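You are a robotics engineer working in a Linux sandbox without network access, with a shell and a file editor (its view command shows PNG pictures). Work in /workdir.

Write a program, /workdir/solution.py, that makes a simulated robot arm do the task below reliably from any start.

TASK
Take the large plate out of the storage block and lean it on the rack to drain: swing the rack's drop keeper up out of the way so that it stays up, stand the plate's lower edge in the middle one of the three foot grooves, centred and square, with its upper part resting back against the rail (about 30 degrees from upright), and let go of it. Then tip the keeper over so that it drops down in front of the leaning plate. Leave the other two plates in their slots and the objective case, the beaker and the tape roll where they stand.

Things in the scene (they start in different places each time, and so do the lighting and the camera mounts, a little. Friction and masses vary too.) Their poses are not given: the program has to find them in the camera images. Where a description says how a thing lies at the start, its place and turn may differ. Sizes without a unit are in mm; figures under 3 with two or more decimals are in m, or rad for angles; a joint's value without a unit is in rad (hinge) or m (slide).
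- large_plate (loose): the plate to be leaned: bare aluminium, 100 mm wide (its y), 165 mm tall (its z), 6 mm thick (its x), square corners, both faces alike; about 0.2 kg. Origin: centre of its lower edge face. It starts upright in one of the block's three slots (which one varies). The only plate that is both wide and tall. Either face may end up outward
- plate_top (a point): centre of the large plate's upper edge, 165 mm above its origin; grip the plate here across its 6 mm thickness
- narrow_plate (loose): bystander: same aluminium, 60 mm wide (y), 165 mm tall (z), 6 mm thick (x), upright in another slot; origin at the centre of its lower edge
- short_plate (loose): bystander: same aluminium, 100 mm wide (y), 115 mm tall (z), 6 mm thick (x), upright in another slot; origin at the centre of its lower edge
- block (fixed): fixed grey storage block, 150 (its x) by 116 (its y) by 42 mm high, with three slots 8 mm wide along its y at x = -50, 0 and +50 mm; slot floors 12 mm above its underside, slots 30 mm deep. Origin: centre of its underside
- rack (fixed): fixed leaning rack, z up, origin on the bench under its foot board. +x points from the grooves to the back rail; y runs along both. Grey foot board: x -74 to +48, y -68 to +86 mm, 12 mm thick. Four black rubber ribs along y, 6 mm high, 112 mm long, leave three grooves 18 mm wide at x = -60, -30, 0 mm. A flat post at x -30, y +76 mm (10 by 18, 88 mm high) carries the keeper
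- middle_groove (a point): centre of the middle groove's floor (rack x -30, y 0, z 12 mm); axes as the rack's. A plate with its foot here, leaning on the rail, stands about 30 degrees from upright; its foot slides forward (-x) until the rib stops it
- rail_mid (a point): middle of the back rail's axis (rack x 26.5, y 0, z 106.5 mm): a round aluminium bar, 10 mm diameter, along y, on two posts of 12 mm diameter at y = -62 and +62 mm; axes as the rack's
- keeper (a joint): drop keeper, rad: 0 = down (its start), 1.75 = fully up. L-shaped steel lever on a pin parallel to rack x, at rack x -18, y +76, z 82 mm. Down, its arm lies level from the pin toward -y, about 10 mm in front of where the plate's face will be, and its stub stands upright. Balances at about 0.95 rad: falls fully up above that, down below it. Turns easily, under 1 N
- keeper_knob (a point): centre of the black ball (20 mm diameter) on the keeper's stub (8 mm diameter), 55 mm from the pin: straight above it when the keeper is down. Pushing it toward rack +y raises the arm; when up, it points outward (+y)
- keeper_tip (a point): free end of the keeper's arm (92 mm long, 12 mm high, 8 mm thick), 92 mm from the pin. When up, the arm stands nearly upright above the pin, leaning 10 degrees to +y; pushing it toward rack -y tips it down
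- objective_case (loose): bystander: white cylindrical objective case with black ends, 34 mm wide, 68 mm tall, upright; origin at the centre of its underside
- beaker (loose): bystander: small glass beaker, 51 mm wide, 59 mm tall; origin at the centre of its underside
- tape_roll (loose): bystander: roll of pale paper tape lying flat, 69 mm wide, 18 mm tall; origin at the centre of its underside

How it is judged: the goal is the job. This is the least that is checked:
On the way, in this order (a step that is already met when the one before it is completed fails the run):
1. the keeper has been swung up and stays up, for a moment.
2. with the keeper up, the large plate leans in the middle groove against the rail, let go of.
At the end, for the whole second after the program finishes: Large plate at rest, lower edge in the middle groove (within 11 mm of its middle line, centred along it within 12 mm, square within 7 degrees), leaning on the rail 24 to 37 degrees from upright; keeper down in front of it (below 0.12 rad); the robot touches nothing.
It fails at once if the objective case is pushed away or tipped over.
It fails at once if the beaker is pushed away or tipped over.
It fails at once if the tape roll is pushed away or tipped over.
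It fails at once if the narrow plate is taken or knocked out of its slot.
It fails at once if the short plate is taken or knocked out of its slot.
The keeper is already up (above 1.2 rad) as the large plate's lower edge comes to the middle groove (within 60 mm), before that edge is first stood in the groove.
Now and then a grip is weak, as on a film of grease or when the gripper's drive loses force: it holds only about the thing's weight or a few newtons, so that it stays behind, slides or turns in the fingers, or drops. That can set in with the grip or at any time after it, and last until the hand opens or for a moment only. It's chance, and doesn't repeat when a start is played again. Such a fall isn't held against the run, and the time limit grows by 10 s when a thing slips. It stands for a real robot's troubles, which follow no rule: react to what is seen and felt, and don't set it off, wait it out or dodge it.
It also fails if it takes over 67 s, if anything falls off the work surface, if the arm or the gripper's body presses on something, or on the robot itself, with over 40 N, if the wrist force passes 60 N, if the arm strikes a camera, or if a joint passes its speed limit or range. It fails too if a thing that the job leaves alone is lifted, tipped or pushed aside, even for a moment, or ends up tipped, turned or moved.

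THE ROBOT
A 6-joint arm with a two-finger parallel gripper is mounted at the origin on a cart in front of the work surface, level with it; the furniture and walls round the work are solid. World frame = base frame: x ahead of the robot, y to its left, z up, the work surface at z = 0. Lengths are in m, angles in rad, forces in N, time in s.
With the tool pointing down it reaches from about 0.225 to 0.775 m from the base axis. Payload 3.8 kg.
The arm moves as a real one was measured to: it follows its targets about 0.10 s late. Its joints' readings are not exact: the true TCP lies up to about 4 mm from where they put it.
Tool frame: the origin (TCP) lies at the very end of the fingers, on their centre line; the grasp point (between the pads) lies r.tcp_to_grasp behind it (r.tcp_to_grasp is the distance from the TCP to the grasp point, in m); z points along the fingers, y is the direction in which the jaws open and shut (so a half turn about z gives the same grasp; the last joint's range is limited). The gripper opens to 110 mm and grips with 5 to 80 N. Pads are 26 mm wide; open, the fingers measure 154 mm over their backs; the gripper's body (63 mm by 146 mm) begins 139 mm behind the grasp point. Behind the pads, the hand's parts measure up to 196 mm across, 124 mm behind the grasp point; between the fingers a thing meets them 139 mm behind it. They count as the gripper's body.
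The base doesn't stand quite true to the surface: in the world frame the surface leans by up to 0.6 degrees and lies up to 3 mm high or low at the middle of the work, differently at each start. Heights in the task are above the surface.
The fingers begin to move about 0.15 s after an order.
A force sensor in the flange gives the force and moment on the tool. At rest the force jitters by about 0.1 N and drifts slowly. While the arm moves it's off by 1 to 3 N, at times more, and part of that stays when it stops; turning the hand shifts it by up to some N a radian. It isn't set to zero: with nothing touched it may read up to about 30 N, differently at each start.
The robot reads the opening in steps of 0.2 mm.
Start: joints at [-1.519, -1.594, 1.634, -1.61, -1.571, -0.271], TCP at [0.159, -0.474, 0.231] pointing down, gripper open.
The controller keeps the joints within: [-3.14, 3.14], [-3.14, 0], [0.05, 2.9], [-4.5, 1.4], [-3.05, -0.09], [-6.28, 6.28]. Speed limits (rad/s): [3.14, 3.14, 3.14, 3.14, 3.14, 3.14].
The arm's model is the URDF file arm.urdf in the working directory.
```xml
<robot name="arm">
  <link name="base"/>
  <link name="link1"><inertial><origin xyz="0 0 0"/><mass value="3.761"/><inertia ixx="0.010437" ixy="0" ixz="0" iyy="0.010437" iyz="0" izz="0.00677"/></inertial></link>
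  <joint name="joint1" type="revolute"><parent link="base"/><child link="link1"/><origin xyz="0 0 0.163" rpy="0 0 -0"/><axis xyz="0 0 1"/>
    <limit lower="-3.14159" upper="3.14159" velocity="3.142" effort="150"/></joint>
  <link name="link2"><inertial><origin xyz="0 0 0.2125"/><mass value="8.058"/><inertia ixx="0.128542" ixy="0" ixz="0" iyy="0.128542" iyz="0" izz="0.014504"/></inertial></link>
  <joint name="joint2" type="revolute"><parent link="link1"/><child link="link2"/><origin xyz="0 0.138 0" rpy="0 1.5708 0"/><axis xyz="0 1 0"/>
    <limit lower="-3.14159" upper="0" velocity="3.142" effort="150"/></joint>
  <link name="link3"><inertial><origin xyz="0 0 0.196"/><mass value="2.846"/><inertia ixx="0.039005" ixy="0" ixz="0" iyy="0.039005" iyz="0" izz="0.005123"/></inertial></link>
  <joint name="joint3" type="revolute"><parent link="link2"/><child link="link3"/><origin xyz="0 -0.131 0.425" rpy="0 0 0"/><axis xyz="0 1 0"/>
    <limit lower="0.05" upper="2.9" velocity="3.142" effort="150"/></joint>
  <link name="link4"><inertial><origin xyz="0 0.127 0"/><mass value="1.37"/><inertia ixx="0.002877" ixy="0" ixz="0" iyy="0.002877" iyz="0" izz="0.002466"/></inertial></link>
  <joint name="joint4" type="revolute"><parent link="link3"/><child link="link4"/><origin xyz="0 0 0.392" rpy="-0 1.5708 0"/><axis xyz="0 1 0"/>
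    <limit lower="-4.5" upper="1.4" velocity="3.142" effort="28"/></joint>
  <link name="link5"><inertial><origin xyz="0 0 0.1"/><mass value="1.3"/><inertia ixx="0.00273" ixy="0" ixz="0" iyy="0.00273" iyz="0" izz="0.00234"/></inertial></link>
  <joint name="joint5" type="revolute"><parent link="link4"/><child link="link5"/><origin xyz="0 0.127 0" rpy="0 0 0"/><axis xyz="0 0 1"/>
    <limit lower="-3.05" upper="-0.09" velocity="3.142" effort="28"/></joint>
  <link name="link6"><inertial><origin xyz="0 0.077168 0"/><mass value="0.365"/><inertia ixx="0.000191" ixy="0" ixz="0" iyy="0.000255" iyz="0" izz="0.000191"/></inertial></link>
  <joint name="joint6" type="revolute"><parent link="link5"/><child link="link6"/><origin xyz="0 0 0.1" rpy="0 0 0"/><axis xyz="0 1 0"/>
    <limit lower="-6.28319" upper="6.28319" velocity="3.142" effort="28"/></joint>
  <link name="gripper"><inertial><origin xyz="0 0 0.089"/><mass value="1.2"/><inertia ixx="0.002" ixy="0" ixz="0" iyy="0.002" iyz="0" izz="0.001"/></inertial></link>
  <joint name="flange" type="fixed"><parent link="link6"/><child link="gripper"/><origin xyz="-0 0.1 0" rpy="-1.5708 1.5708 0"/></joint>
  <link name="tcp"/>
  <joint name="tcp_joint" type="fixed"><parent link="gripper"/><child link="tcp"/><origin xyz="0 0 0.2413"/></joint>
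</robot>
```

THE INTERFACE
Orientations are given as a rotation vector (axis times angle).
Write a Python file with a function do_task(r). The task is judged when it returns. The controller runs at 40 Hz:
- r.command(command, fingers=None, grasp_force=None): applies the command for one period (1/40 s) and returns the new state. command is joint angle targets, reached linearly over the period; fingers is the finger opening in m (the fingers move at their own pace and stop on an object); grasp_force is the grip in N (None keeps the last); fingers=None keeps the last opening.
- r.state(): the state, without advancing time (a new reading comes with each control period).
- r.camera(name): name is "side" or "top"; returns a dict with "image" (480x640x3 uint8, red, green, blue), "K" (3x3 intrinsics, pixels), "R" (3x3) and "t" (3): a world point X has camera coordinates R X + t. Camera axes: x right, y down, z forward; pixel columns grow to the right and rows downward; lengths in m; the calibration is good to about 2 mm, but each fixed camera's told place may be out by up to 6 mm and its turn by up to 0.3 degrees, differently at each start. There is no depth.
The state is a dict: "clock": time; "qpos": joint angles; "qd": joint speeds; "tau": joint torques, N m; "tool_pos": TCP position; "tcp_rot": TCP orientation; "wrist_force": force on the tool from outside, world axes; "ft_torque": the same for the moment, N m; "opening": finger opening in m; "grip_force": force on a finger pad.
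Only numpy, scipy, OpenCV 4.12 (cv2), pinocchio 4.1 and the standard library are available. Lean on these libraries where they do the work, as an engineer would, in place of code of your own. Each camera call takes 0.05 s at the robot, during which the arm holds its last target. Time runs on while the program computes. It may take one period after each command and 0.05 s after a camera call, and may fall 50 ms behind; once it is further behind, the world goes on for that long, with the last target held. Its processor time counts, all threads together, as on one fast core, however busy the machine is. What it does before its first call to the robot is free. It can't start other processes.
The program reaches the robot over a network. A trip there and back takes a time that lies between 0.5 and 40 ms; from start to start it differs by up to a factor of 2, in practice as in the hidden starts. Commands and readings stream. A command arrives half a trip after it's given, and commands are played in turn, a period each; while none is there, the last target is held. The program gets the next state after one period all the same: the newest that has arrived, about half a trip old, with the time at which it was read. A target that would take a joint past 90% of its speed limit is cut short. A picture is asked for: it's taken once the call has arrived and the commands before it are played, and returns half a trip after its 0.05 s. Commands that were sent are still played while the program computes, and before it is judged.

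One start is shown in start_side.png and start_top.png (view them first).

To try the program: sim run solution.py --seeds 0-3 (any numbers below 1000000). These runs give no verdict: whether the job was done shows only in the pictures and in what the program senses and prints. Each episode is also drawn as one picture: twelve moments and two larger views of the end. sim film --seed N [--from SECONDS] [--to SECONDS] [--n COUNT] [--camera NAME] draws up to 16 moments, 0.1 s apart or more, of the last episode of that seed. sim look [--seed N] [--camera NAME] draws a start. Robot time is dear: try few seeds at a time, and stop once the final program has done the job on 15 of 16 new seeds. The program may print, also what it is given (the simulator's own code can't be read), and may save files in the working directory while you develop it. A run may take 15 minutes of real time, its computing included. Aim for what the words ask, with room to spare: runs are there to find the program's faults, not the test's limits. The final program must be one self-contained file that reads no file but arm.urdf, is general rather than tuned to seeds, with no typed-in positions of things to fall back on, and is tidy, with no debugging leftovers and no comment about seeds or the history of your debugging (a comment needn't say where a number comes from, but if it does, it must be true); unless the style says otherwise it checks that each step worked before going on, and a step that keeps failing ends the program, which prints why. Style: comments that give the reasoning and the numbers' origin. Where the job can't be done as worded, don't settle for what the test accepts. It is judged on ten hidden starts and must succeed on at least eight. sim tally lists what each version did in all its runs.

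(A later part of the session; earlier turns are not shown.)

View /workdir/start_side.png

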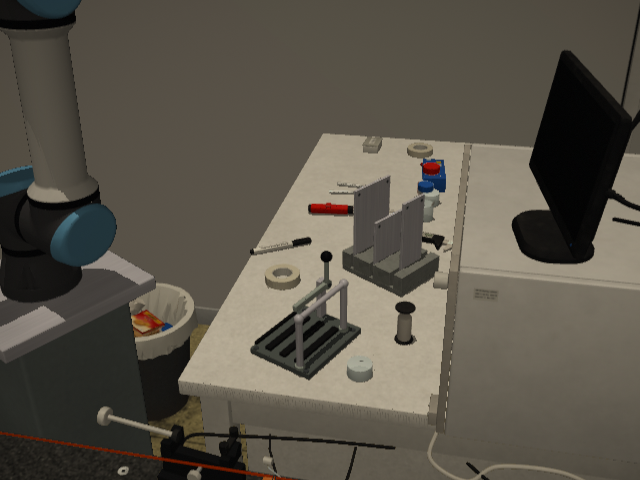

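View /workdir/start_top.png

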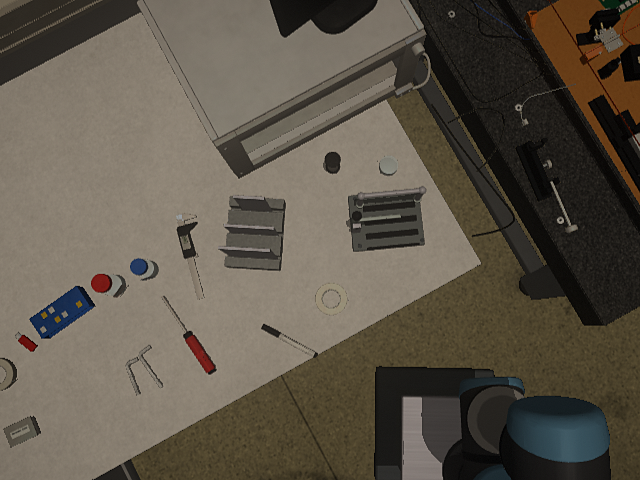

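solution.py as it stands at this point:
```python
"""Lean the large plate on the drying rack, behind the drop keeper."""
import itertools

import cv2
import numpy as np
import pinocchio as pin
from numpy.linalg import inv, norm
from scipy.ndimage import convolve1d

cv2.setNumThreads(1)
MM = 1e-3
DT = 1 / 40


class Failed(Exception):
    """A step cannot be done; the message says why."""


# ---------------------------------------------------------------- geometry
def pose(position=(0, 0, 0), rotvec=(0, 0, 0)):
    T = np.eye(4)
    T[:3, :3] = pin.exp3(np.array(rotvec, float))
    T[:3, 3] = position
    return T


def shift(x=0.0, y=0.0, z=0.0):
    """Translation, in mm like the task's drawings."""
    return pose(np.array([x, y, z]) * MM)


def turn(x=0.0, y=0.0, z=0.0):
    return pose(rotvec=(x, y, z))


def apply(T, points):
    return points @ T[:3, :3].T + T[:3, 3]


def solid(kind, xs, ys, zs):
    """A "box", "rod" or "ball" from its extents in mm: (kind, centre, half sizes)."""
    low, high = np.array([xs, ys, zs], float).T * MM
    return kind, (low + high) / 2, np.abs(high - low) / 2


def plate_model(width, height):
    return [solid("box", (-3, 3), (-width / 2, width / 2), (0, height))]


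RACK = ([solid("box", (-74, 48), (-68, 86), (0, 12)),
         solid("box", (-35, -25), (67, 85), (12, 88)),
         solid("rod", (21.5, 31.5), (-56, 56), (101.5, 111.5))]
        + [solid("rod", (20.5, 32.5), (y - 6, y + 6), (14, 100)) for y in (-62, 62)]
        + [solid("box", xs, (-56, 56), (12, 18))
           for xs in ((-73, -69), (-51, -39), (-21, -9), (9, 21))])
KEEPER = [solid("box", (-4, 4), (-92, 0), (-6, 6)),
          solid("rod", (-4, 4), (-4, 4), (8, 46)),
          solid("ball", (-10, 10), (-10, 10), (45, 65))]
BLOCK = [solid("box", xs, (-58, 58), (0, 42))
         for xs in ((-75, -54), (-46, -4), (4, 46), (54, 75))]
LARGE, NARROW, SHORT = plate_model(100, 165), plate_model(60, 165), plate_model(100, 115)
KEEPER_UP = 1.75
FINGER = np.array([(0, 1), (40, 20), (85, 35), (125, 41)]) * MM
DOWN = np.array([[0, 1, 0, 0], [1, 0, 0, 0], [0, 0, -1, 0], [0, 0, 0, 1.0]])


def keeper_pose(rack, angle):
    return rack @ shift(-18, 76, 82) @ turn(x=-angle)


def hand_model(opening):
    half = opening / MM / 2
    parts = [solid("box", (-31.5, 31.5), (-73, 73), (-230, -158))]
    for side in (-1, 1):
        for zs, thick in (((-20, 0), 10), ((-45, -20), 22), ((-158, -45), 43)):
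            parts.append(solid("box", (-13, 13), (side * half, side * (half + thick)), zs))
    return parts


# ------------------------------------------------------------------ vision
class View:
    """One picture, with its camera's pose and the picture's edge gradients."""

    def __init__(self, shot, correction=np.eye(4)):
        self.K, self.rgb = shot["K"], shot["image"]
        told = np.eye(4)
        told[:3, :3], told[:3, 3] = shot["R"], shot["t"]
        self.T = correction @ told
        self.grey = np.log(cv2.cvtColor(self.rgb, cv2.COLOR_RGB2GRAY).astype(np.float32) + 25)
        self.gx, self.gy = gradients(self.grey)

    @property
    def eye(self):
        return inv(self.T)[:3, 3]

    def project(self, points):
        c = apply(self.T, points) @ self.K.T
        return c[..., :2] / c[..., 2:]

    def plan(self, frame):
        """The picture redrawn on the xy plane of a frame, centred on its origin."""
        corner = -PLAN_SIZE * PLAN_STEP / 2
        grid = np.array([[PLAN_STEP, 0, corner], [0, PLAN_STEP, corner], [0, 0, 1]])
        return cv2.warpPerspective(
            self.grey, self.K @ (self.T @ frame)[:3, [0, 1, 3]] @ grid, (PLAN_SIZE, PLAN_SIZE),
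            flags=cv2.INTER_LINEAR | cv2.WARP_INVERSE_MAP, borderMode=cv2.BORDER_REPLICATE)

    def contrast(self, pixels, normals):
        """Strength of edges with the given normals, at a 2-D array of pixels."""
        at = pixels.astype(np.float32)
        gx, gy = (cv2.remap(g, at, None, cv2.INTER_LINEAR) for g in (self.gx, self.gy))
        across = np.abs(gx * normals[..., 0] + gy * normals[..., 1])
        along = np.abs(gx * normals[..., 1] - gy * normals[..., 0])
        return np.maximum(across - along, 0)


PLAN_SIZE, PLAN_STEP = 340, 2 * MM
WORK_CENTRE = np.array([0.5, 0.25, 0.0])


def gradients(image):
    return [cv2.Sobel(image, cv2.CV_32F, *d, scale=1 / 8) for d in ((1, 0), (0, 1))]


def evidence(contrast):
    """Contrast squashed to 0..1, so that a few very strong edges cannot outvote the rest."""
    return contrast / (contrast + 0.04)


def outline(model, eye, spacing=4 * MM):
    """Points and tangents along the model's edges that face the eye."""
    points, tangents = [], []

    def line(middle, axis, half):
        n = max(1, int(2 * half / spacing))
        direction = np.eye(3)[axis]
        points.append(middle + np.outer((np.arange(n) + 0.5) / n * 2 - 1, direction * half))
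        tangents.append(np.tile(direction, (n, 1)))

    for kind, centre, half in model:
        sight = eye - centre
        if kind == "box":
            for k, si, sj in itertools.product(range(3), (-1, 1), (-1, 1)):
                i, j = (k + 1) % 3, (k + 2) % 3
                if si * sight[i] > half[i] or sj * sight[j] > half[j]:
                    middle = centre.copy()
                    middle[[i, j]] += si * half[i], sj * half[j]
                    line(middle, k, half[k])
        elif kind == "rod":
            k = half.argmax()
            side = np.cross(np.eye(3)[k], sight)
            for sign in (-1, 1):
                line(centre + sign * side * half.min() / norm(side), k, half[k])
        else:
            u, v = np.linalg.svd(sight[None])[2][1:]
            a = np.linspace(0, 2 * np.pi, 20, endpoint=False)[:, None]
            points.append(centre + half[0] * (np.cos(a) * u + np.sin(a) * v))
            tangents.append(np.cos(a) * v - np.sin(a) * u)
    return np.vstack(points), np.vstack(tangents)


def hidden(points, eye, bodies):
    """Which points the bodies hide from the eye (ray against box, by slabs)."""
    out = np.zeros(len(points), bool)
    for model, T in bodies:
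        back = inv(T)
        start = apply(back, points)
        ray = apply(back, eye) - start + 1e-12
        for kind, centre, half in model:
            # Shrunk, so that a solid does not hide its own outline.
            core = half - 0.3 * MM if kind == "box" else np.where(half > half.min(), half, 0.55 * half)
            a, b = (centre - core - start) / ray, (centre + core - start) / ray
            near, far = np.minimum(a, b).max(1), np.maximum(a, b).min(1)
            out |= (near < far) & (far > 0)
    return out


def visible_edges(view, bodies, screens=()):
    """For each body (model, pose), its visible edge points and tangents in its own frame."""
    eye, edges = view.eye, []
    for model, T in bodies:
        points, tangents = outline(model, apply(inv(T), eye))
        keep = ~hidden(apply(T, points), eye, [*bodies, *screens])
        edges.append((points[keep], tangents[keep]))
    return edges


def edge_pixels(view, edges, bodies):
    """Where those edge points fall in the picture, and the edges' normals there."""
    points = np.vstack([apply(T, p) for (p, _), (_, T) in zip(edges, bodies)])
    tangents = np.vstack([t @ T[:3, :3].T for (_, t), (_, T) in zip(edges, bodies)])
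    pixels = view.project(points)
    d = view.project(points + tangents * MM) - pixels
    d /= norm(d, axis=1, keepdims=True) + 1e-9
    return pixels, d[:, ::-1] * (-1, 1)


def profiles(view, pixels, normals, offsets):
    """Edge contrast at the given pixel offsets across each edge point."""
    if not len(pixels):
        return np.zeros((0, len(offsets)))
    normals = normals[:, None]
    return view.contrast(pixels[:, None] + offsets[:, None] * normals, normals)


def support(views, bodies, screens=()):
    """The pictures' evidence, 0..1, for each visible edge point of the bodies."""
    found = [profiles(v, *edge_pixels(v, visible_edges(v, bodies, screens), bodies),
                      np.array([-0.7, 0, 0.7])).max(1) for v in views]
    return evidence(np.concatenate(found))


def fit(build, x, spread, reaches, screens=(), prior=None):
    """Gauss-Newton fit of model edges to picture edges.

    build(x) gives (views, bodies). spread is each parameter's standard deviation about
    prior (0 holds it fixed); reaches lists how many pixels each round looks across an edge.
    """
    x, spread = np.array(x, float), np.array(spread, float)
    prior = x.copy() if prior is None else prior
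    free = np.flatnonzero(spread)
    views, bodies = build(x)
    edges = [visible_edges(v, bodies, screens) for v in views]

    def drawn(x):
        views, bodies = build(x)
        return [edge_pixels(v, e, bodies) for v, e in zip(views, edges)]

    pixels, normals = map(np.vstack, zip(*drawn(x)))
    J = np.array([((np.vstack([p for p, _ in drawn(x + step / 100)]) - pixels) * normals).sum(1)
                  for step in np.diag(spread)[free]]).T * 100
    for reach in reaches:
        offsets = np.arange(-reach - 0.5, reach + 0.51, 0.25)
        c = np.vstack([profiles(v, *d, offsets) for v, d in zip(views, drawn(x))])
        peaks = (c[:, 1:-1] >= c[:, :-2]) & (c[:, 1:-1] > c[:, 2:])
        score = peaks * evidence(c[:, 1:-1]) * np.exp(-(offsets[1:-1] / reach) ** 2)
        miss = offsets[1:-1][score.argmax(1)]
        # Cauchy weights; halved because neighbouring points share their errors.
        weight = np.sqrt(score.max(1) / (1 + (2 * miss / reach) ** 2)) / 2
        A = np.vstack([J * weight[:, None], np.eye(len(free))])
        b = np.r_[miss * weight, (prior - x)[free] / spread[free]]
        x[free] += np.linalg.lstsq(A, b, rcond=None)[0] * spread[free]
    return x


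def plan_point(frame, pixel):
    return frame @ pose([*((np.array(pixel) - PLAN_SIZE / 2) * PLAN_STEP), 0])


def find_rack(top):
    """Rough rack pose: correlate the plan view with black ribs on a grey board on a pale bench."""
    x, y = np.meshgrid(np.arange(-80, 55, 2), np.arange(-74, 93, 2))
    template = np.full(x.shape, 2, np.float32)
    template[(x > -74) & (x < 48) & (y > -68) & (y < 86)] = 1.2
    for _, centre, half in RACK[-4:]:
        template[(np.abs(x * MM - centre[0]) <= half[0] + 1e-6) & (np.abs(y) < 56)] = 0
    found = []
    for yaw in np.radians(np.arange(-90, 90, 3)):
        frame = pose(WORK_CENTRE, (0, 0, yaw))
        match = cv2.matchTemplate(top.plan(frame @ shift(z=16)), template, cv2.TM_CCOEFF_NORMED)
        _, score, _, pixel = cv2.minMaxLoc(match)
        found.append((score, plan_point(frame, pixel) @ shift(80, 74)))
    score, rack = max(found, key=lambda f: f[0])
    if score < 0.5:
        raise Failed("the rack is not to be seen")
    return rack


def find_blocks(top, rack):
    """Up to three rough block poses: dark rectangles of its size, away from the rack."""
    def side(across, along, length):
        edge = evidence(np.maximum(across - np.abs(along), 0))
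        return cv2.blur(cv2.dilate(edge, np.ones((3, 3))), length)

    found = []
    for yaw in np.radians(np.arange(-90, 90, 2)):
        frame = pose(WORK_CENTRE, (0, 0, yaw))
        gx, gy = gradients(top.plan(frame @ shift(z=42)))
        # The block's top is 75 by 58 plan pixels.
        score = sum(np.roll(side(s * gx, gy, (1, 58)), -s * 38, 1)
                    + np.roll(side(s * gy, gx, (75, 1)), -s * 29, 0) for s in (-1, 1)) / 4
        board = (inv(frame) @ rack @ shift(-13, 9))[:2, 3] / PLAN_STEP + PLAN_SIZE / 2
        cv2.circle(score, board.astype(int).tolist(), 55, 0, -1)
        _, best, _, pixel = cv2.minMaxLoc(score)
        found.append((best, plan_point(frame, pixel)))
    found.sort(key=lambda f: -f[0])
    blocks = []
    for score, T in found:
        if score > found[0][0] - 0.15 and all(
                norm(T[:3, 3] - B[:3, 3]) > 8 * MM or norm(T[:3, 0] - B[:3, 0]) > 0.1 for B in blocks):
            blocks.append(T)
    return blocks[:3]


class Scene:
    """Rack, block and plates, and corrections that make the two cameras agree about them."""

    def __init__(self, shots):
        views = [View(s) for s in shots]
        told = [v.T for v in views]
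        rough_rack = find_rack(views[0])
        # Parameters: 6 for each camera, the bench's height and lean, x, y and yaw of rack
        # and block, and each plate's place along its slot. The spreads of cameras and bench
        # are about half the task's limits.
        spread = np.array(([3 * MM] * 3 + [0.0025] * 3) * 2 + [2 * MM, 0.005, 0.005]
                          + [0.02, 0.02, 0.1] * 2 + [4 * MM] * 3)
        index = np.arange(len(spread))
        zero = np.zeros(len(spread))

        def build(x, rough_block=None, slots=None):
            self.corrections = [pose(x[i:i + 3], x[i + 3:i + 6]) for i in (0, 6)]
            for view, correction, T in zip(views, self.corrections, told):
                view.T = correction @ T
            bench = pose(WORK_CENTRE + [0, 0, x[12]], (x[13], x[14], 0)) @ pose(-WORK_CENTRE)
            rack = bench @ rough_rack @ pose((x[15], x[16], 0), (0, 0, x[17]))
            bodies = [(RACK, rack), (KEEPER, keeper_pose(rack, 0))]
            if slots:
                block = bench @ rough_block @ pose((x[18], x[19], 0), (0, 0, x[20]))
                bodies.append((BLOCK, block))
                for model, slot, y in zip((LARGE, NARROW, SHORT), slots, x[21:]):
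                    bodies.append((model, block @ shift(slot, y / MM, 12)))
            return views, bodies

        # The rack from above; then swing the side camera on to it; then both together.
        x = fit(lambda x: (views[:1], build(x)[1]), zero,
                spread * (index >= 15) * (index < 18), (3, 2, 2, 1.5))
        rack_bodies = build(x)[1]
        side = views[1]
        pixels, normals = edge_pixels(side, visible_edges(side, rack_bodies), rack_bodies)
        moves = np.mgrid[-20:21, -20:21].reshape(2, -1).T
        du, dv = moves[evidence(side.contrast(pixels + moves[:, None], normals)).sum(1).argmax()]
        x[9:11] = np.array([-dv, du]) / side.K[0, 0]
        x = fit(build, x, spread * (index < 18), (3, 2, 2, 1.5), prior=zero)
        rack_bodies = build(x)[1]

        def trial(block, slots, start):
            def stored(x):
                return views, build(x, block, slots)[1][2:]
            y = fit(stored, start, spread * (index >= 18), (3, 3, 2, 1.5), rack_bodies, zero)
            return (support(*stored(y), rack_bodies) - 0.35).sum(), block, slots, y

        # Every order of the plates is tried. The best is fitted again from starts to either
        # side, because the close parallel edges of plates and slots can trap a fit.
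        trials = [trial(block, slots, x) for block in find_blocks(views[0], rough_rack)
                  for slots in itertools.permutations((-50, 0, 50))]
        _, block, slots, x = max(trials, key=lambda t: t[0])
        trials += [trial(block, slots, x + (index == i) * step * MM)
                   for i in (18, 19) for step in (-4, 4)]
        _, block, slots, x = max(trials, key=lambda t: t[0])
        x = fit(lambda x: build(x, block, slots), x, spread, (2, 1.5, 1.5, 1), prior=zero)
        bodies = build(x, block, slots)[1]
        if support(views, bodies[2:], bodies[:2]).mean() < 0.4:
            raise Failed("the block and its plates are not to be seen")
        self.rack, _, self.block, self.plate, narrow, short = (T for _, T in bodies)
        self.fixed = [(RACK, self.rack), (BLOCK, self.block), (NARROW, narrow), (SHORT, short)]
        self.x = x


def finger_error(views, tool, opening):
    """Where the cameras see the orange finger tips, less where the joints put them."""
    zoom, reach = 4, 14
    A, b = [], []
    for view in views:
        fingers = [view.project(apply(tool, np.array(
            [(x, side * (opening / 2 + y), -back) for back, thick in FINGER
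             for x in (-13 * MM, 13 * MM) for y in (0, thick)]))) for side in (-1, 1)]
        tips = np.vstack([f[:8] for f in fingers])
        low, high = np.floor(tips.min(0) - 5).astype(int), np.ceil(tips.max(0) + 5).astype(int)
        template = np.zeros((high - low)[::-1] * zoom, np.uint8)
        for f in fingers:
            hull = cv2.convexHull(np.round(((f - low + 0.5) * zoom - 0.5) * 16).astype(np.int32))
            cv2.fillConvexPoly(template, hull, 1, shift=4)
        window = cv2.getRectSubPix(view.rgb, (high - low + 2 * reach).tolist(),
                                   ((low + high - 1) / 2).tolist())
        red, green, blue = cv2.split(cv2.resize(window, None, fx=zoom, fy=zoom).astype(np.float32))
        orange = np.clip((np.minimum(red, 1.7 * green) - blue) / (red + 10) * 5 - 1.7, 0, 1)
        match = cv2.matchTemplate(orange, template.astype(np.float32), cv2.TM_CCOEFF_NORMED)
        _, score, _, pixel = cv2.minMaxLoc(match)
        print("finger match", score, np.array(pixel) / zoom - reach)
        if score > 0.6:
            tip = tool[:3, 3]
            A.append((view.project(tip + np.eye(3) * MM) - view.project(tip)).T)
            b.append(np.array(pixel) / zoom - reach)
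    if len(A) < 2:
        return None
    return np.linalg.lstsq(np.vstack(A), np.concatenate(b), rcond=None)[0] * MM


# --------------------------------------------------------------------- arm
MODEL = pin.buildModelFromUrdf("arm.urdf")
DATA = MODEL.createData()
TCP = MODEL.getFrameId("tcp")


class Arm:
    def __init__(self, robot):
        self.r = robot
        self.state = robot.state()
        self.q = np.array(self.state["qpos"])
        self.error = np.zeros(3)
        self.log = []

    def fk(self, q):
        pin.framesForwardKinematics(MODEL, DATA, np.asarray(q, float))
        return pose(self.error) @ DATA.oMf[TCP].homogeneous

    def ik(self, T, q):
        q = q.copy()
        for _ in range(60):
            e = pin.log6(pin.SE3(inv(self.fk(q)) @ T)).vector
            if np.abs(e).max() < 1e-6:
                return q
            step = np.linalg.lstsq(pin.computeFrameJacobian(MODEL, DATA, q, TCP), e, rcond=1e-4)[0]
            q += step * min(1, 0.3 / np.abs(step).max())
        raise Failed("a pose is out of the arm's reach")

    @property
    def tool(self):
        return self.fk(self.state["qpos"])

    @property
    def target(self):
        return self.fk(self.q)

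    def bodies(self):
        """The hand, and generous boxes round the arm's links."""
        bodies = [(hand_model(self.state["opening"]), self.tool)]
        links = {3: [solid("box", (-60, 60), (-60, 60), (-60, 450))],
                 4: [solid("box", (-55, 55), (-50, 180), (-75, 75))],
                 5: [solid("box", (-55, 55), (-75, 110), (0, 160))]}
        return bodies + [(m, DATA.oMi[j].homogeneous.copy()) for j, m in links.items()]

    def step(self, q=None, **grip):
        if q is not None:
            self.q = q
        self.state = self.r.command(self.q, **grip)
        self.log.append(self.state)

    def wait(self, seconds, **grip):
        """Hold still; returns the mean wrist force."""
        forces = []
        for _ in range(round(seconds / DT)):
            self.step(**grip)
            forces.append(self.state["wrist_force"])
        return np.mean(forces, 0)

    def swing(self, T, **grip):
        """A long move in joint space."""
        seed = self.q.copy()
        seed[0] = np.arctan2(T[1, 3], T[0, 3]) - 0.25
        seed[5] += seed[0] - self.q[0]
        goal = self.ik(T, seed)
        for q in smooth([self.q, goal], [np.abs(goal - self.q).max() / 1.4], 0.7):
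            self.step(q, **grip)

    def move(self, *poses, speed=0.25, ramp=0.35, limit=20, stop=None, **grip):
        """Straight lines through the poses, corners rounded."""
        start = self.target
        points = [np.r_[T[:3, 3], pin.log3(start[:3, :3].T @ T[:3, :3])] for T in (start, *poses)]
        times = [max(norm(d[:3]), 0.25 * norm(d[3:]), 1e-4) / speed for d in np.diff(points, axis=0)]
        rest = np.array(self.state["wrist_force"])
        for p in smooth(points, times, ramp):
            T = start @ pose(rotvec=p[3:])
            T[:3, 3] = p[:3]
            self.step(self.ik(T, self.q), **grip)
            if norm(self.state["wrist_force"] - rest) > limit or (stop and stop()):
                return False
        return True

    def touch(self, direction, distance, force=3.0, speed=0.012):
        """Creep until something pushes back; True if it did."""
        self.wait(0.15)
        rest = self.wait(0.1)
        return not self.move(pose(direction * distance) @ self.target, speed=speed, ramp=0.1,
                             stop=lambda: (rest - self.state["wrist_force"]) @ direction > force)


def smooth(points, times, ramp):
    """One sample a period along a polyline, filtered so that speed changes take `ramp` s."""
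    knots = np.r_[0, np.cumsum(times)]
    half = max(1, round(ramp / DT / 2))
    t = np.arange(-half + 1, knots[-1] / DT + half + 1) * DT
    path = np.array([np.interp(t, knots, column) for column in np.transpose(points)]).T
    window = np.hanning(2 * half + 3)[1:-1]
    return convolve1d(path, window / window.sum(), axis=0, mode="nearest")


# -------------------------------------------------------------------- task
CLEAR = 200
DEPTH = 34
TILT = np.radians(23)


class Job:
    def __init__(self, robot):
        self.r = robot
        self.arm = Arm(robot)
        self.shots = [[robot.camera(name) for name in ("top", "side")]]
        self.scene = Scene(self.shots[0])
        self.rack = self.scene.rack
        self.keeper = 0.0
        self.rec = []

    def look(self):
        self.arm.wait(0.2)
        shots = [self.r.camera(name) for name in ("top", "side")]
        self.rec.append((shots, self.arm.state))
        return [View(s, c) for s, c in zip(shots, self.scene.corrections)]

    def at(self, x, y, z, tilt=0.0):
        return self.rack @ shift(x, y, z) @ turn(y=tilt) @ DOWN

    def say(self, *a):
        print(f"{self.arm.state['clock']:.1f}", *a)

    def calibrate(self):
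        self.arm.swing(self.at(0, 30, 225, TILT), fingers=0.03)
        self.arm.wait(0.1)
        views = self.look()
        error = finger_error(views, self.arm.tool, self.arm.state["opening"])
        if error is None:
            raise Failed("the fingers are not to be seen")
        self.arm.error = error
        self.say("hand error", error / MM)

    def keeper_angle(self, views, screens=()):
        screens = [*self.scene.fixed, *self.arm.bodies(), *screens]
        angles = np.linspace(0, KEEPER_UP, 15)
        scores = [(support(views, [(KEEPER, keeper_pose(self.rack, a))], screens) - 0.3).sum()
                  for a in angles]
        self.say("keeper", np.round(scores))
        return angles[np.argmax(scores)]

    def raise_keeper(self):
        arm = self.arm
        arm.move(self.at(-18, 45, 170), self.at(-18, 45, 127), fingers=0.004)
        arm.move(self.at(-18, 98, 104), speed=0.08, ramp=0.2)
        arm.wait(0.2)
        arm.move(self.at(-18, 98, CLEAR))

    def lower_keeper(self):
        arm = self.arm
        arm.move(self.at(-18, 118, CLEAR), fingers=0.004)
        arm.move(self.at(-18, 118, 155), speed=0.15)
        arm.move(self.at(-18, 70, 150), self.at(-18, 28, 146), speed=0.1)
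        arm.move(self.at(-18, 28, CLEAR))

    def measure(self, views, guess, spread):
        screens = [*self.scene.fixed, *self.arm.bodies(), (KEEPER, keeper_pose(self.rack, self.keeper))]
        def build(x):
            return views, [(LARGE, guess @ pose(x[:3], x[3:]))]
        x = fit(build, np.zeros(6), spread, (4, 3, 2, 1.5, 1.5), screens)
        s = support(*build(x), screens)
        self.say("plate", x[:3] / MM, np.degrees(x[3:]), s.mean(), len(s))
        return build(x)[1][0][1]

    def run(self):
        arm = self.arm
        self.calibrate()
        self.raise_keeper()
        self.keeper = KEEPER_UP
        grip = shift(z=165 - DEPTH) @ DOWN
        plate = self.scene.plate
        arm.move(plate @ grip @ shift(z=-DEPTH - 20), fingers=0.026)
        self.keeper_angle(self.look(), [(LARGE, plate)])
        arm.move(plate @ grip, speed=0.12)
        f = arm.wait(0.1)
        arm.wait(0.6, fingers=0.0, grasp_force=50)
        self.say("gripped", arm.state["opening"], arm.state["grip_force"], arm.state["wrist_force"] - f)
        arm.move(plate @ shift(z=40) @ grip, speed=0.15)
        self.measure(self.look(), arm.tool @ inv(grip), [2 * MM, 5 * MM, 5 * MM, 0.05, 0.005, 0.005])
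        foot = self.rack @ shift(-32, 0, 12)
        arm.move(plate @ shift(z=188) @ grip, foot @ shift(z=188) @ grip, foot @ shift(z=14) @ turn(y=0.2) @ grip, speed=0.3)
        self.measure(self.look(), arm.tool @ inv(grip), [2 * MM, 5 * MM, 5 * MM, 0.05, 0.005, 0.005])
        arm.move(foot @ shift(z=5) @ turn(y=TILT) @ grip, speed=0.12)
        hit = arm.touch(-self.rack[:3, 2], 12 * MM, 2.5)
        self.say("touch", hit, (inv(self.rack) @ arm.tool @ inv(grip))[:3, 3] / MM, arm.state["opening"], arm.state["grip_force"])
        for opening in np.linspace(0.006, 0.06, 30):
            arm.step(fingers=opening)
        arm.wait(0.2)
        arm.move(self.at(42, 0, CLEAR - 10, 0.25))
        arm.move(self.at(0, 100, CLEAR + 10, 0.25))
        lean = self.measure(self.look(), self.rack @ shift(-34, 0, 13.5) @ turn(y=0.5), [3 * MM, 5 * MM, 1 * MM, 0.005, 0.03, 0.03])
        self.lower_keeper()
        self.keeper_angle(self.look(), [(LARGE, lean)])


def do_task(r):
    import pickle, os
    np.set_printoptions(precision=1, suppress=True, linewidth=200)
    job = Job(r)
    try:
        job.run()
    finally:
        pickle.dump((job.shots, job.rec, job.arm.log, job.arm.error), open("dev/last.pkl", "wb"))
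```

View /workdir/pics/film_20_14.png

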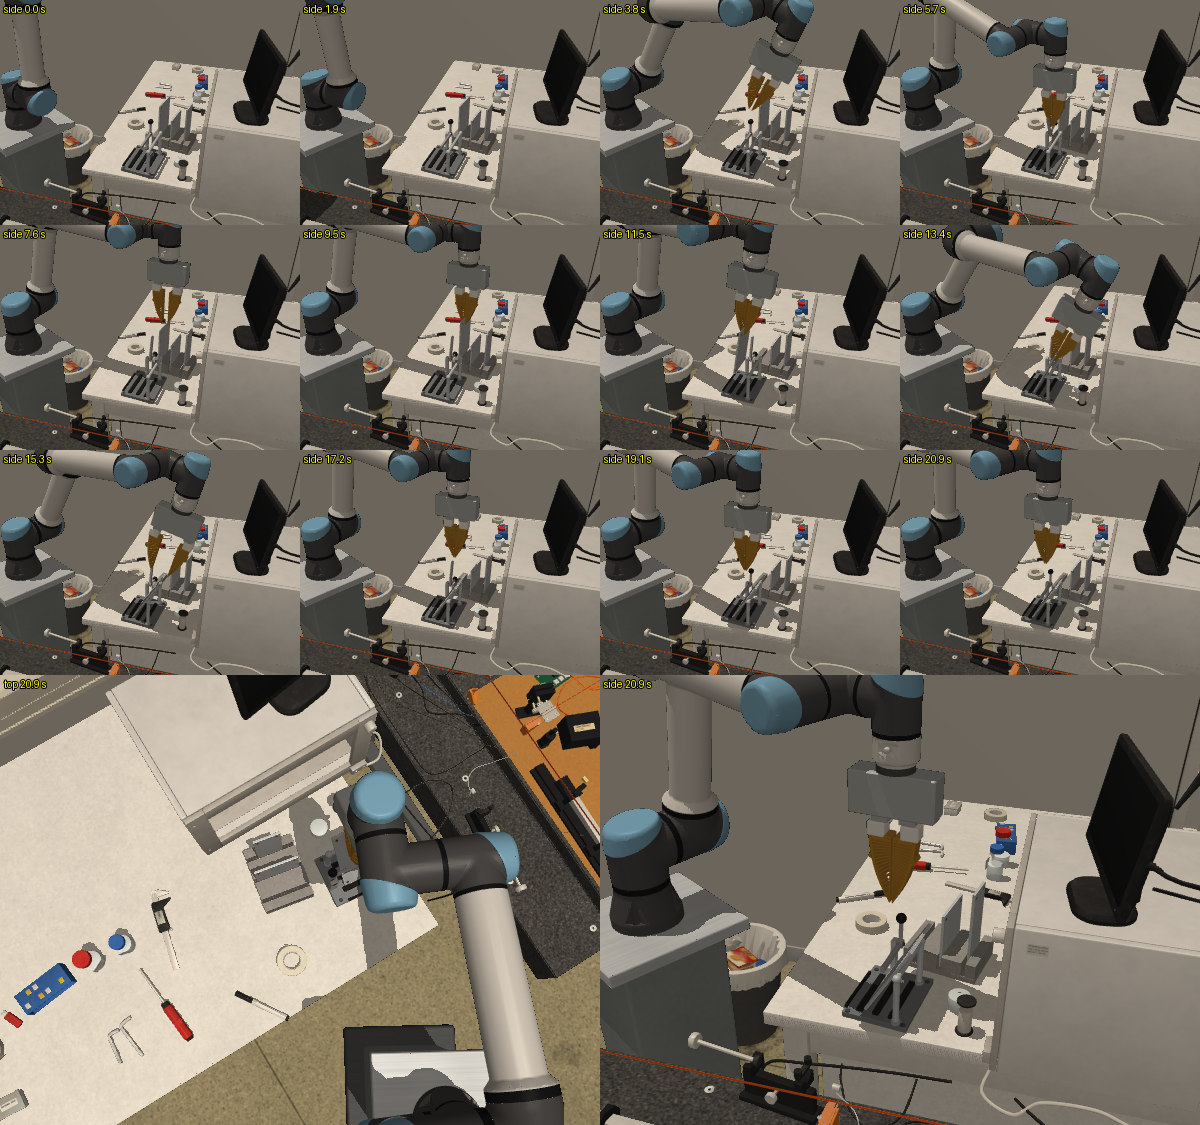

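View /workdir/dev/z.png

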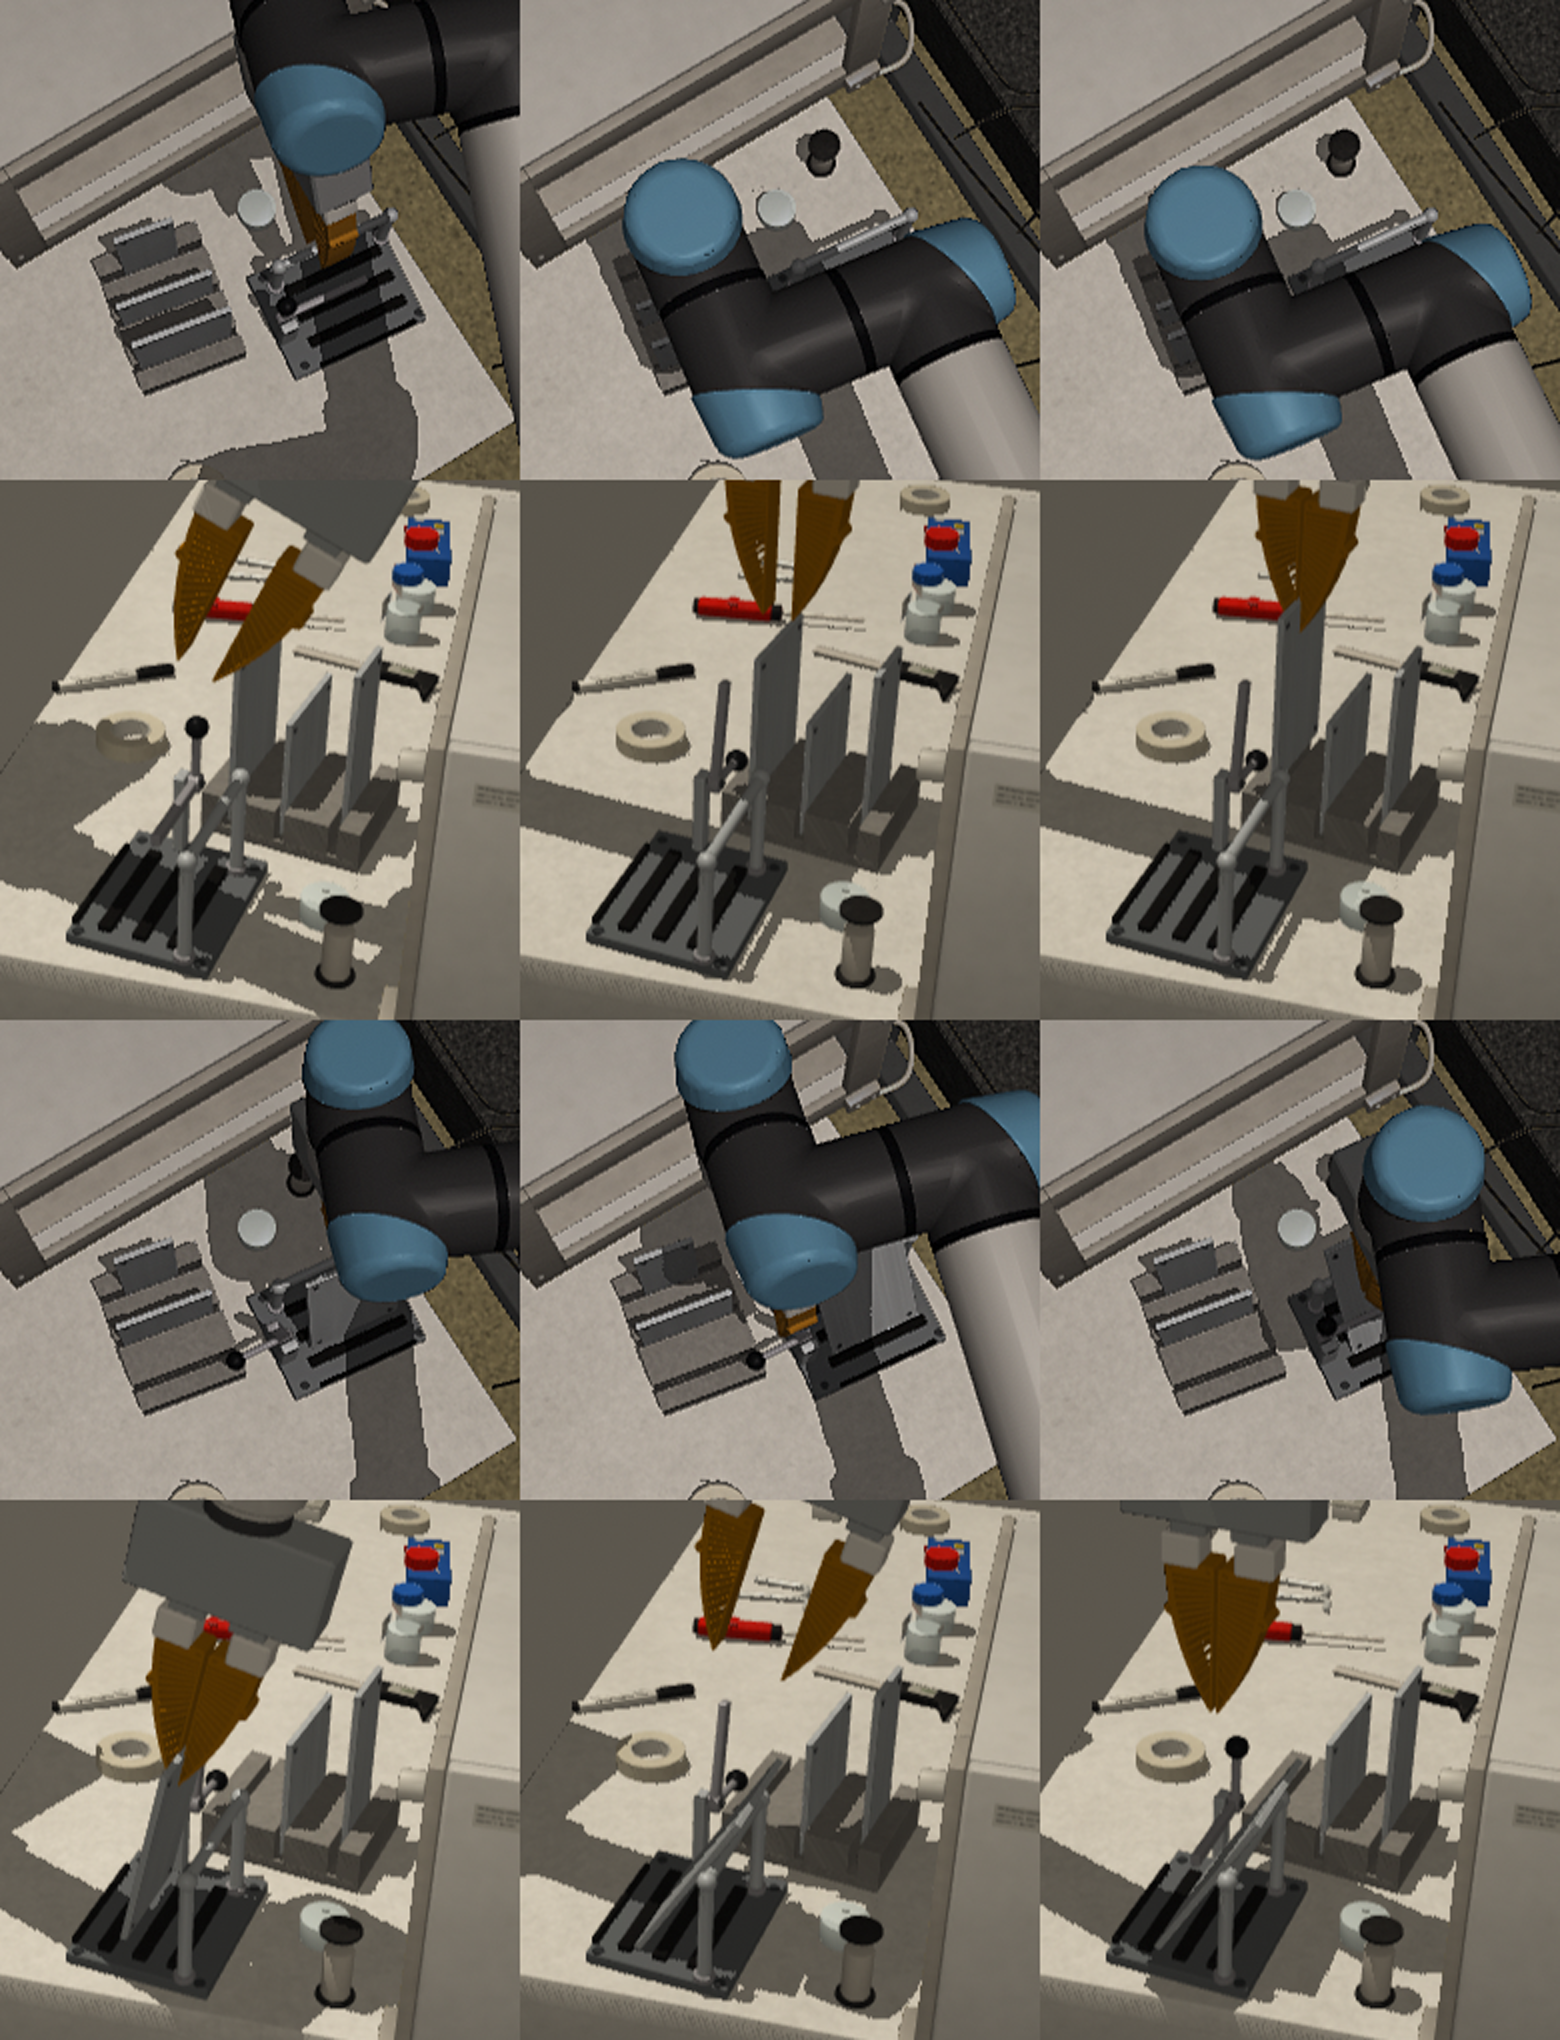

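```bash
cd /workdir; mkdir -p dev/logs; python3 - <<'E'
s=open('solution.py').read()
s=s.replace("self.arm.swing(self.at(0, 30, 225, TILT), fingers=0.03)","self.arm.swing(pose(apply(self.rack, np.array([-0.018, 0.04, 0.205]))) @ turn(x=0.5) @ DOWN, fingers=0.03)")
s=s.replace('''open("dev/last.pkl", "wb"))''','''open(f"dev/logs/{os.getpid()}.pkl", "wb")); print("log", os.getpid())''')
open('solution.py','w').write(s)
E
sim run solution.py --seeds 0-7
```

```text
seed 0: ran (21.22 s, 0.73 s of it while the program computed)
  peaks (forces smoothed over 0.04 s; joint_speed as a share of its limit): {'wrist_N': 9.34, 'joint_speed': 0.44}
  printed:
    finger match 0.9617485404014587 [-1.  -1.8]
    finger match 0.970863938331604 [2.  0.2]
    3.1 hand error [ 3.1  1.7 -0.1]
    7.3 keeper [-10.  -4.  -8. -13. -13. -14. -19. -13. -11. -10. -14. -10.   1.  12.  42.]
    8.9 gripped 0.00394 49.998059960062164 [-0.7 -0.2  0.7]
    9.7 plate [ 0.3  0.  -0.3] [ 1.2 -0.  -0.1] 0.5756944867643191 161
    12.3 plate [ 0.1  1.3 -0.1] [0.3 0.  0. ] 0.6103539558088171 276
    13.8 touch True [-32.   -0.1  13.5] 0.00394 49.999050937931315
    16.4 plate [-1.6  1.3 -0.1] [-0.   0.  -0.3] 0.6141982396093016 210
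    19.8 keeper [ 18.   6.   4.   7.  -4. -10. -11.  -7.  -6.  -5.  -5. -13.  -8.  -1.  -9.]
    log 1398
seed 1: ran (21.25 s, 0.8 s of it while the program computed)
  peaks (forces smoothed over 0.04 s; joint_speed as a share of its limit): {'wrist_N': 8.24, 'joint_speed': 0.44}
  printed:
    finger match 0.9606319069862366 [-2.5  0. ]
    finger match 0.9535298943519592 [ 1.8 -1.2]
    3.0 hand error [-0.1  4.4  0.3]
    7.4 keeper [25. 19.  8. -2. 12.  6.  4.  6. 14. 19. 21. 24. 24. 39. 49.]
    9.0 gripped 0.00394 49.991490664720004 [-1.6 -0.3  1.2]
    9.8 plate [0.3 1.7 0.3] [ 0.1 -0.   0. ] 0.6786636824303139 147
    12.3 plate [-0.3 -0.8 -0.9] [-0.2 -0.1 -0.1] 0.7338955435333838 236
    13.8 touch True [-32.    0.   13.8] 0.00394 49.998259205076465
    16.4 plate [-2.1 -0.5 -0.1] [ 0.   1.4 -0.2] 0.7265884353824793 199
    19.8 keeper [66. 42. 33.  6.  2.  9. -3.  6. 13. 13. 10.  9. 18. 15. 15.]
    log 1401
seed 2: ran (21.05 s, 0.83 s of it while the program computed)
  peaks (forces smoothed over 0.04 s; joint_speed as a share of its limit): {'wrist_N': 9.73, 'joint_speed': 0.44}
  printed:
    finger match 0.9562896490097046 [-1.2 -3.2]
    finger match 0.9695611000061035 [ 2.5 -0.5]
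    3.2 hand error [5.4 1.6 2.2]
    7.2 keeper [ -3.   7.   8.  -5.  -4.  -2. -11. -18. -16. -13. -11.  -5.   5.  23.  45.]
    8.8 gripped 0.00394 49.99615130274378 [-1.1 -0.4  0.8]
    9.7 plate [ 0.4  2.1 -1. ] [ 0.2 -0.   0.1] 0.636045193199521 135
    12.1 plate [0.7 0.2 0.2] [ 0.1 -0.   0. ] 0.7035312522619541 264
    13.7 touch True [-32.   -0.   13.8] 0.00394 49.99897003780461
    16.2 plate [-1.3 -0.3 -0.3] [0.1 1.3 0.8] 0.7060415966233171 189
    19.6 keeper [ 19.   6.   4.   2.  -7.  -8.  -5.  -9. -10.  -9.  -6. -15.  -7.   7.  -4.]
    log 1403
seed 3: ran (21.46 s, 0.71 s of it while the program computed)
  peaks (forces smoothed over 0.04 s; joint_speed as a share of its limit): {'wrist_N': 9.98, 'joint_speed': 0.45}
  printed:
    finger match 0.964928925037384 [ 0.8 -1.8]
    finger match 0.9543144106864929 [ 1. -1.]
    3.1 hand error [ 3.  -1.1  3.4]
    7.4 keeper [  0.  -2.  -1.  -4.  -3.  -2. -11. -13.  -8.  -3.   1.   7.  12.  26.  38.]
    9.0 gripped 0.00394 49.99959782131555 [ 0.1 -0.  -0.1]
    9.8 plate [-0.   0.2 -0.2] [-0.  0. -0.] 0.7885055672998363 139
    12.4 plate [ 0.8 -0.6  2. ] [0.6 0.1 0.1] 0.6527823290207243 233
    14.1 touch True [-32.   -0.   12.9] 0.00394 50.00017219199435
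    16.6 plate [-1.8 -0.4  0. ] [-0.   1.1 -0.1] 0.5792532854514528 172
    20.1 keeper [42. 40. 20. 10. -1. -6. -8. -8. -8.  4.  5.  3.  6. 20. -1.]
    log 1406
seed 4: ran (21.44 s, 0.9 s of it while the program computed)
  peaks (forces smoothed over 0.04 s; joint_speed as a share of its limit): {'wrist_N': 8.89, 'joint_speed': 0.44}
  printed:
    finger match 0.9656069278717041 [-0.2  1.8]
    finger match 0.9555206894874573 [-1.8 -1.2]
    3.2 hand error [-3.7  0.2  1. ]
    7.5 keeper [  0.  15.  13.   8.   0.   4.  -6. -10. -14. -10. -13.  -7.  -5.  11.  38.]
    9.1 gripped 0.00394 49.97249942816843 [-1.7 -1.3  1.8]
    10.0 plate [ 0.6  2.3 -0.9] [-0.4 -0.   0. ] 0.5832741588277286 144
    12.6 plate [ 0.6  0.7 -0.4] [-0.1  0.1  0. ] 0.6952559716973539 271
    14.0 touch True [-32.   -0.   14.9] 0.00394 49.999373201781054
    16.6 plate [-1.5  0.4 -0.1] [-0.   1.4  0.5] 0.6656040428558874 181
    20.0 keeper [ 16.  13.   5.   4.  -3.   4.  -3. -10. -17. -13. -13. -12. -10.   1. -17.]
    log 1432
seed 5: ran (20.93 s, 0.77 s of it while the program computed)
  peaks (forces smoothed over 0.04 s; joint_speed as a share of its limit): {'wrist_N': 9.22, 'joint_speed': 0.44}
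  printed:
    finger match 0.9575862288475037 [0.2 0. ]
    finger match 0.9742963314056396 [-1.2 -2. ]
    3.1 hand error [-1.2 -0.9  3.8]
    7.1 keeper [  0.   7.  10.  -5.  -6. -10. -10. -10. -15. -17. -11.  -2.   7.  28.  46.]
    8.7 gripped 0.00394 49.996079780060754 [-1.   0.1  0.4]
    9.6 plate [-0.3 -1.8 -0.2] [-1.2  0.  -0. ] 0.7443218262277753 128
    11.9 plate [0.4 0.9 0.8] [0.1 0.1 0.1] 0.648071427313155 250
    13.5 touch True [-32.   -0.   13.2] 0.00394 49.99913293834652
    16.1 plate [-1.6 -0.8 -0.2] [0.  1.4 0.4] 0.7110778764605554 236
    19.5 keeper [ 26.  10.   4.  -3. -12. -18. -20. -20. -15. -11. -10.  -4.   2.  10. -10.]
    log 1435
seed 6: ran (21.1 s, 0.86 s of it while the program computed)
  peaks (forces smoothed over 0.04 s; joint_speed as a share of its limit): {'wrist_N': 11.29, 'joint_speed': 0.44}
  printed:
    finger match 0.8939061760902405 [-1. -2.]
    finger match 0.9691218137741089 [2. 0.]
    3.1 hand error [3.4 1.7 0.5]
    7.2 keeper [ 17.  11.  16.   8.  -0.  -0.   4.  -3.  -5. -10.  -9.  -2.   6.  25.  45.]
    8.8 gripped 0.00394 49.990171699446364 [-1.3  0.   1.5]
    9.6 plate [ 0.6  2.1 -0.5] [ 0.  -0.   0.1] 0.6455047981267108 142
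    12.1 plate [1.5 0.3 0.9] [0.4 0.  0.1] 0.6547600160866296 249
    13.7 touch True [-32.   -0.   13.5] 0.00394 49.99895213597483
    16.2 plate [-1.4 -1.5 -0. ] [0.  1.3 0.2] 0.6477487680238408 180
    19.7 keeper [ 31.  16.   4.   2.   3.   1.  -9. -18. -15. -15. -15.  -8.   4.   5.  -6.]
    log 1438
seed 7: ran (21.03 s, 0.69 s of it while the program computed)
  peaks (forces smoothed over 0.04 s; joint_speed as a share of its limit): {'wrist_N': 10.28, 'joint_speed': 0.44}
  printed:
    finger match 0.9422200918197632 [ 0.  -0.2]
    finger match 0.9497339725494385 [ 0.2 -1. ]
    3.0 hand error [0.2 0.2 1.8]
    7.2 keeper [ 4. 11. 17. 12. 10. 19. 17. 25. 23. 14. 16. 15.  7. 52. 82.]
    8.8 gripped 0.00394 49.99905338775534 [-0.3 -0.5  0.3]
    9.6 plate [ 0.2  0.8 -0.4] [ 0.1 -0.   0.1] 0.6505753209344758 147
    12.0 plate [0.8 0.1 0.8] [0.3 0.  0.1] 0.608054684741935 259
    13.6 touch True [-32.   -0.   12.9] 0.00394 50.00113351465188
    16.2 plate [-1.7 -0.3 -0.2] [0.  1.3 0.5] 0.680297826327023 236
    19.6 keeper [31. 11.  4.  3.  1.  9. -8. -2. -7. -9. -8. -7.  3.  3. -3.]
    log 1456
seed 0 drawn, picture: /workdir/pics/film_28_0.png
seed 1 drawn, picture: /workdir/pics/film_28_1.png
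seed 2 drawn, picture: /workdir/pics/film_28_2.png
seed 3 drawn, picture: /workdir/pics/film_28_3.png
seed 4 drawn, picture: /workdir/pics/film_28_4.png
seed 5 drawn, picture: /workdir/pics/film_28_5.png
seed 6 drawn, picture: /workdir/pics/film_28_6.png
seed 7 drawn, picture: /workdir/pics/film_28_7.png
8 run
```

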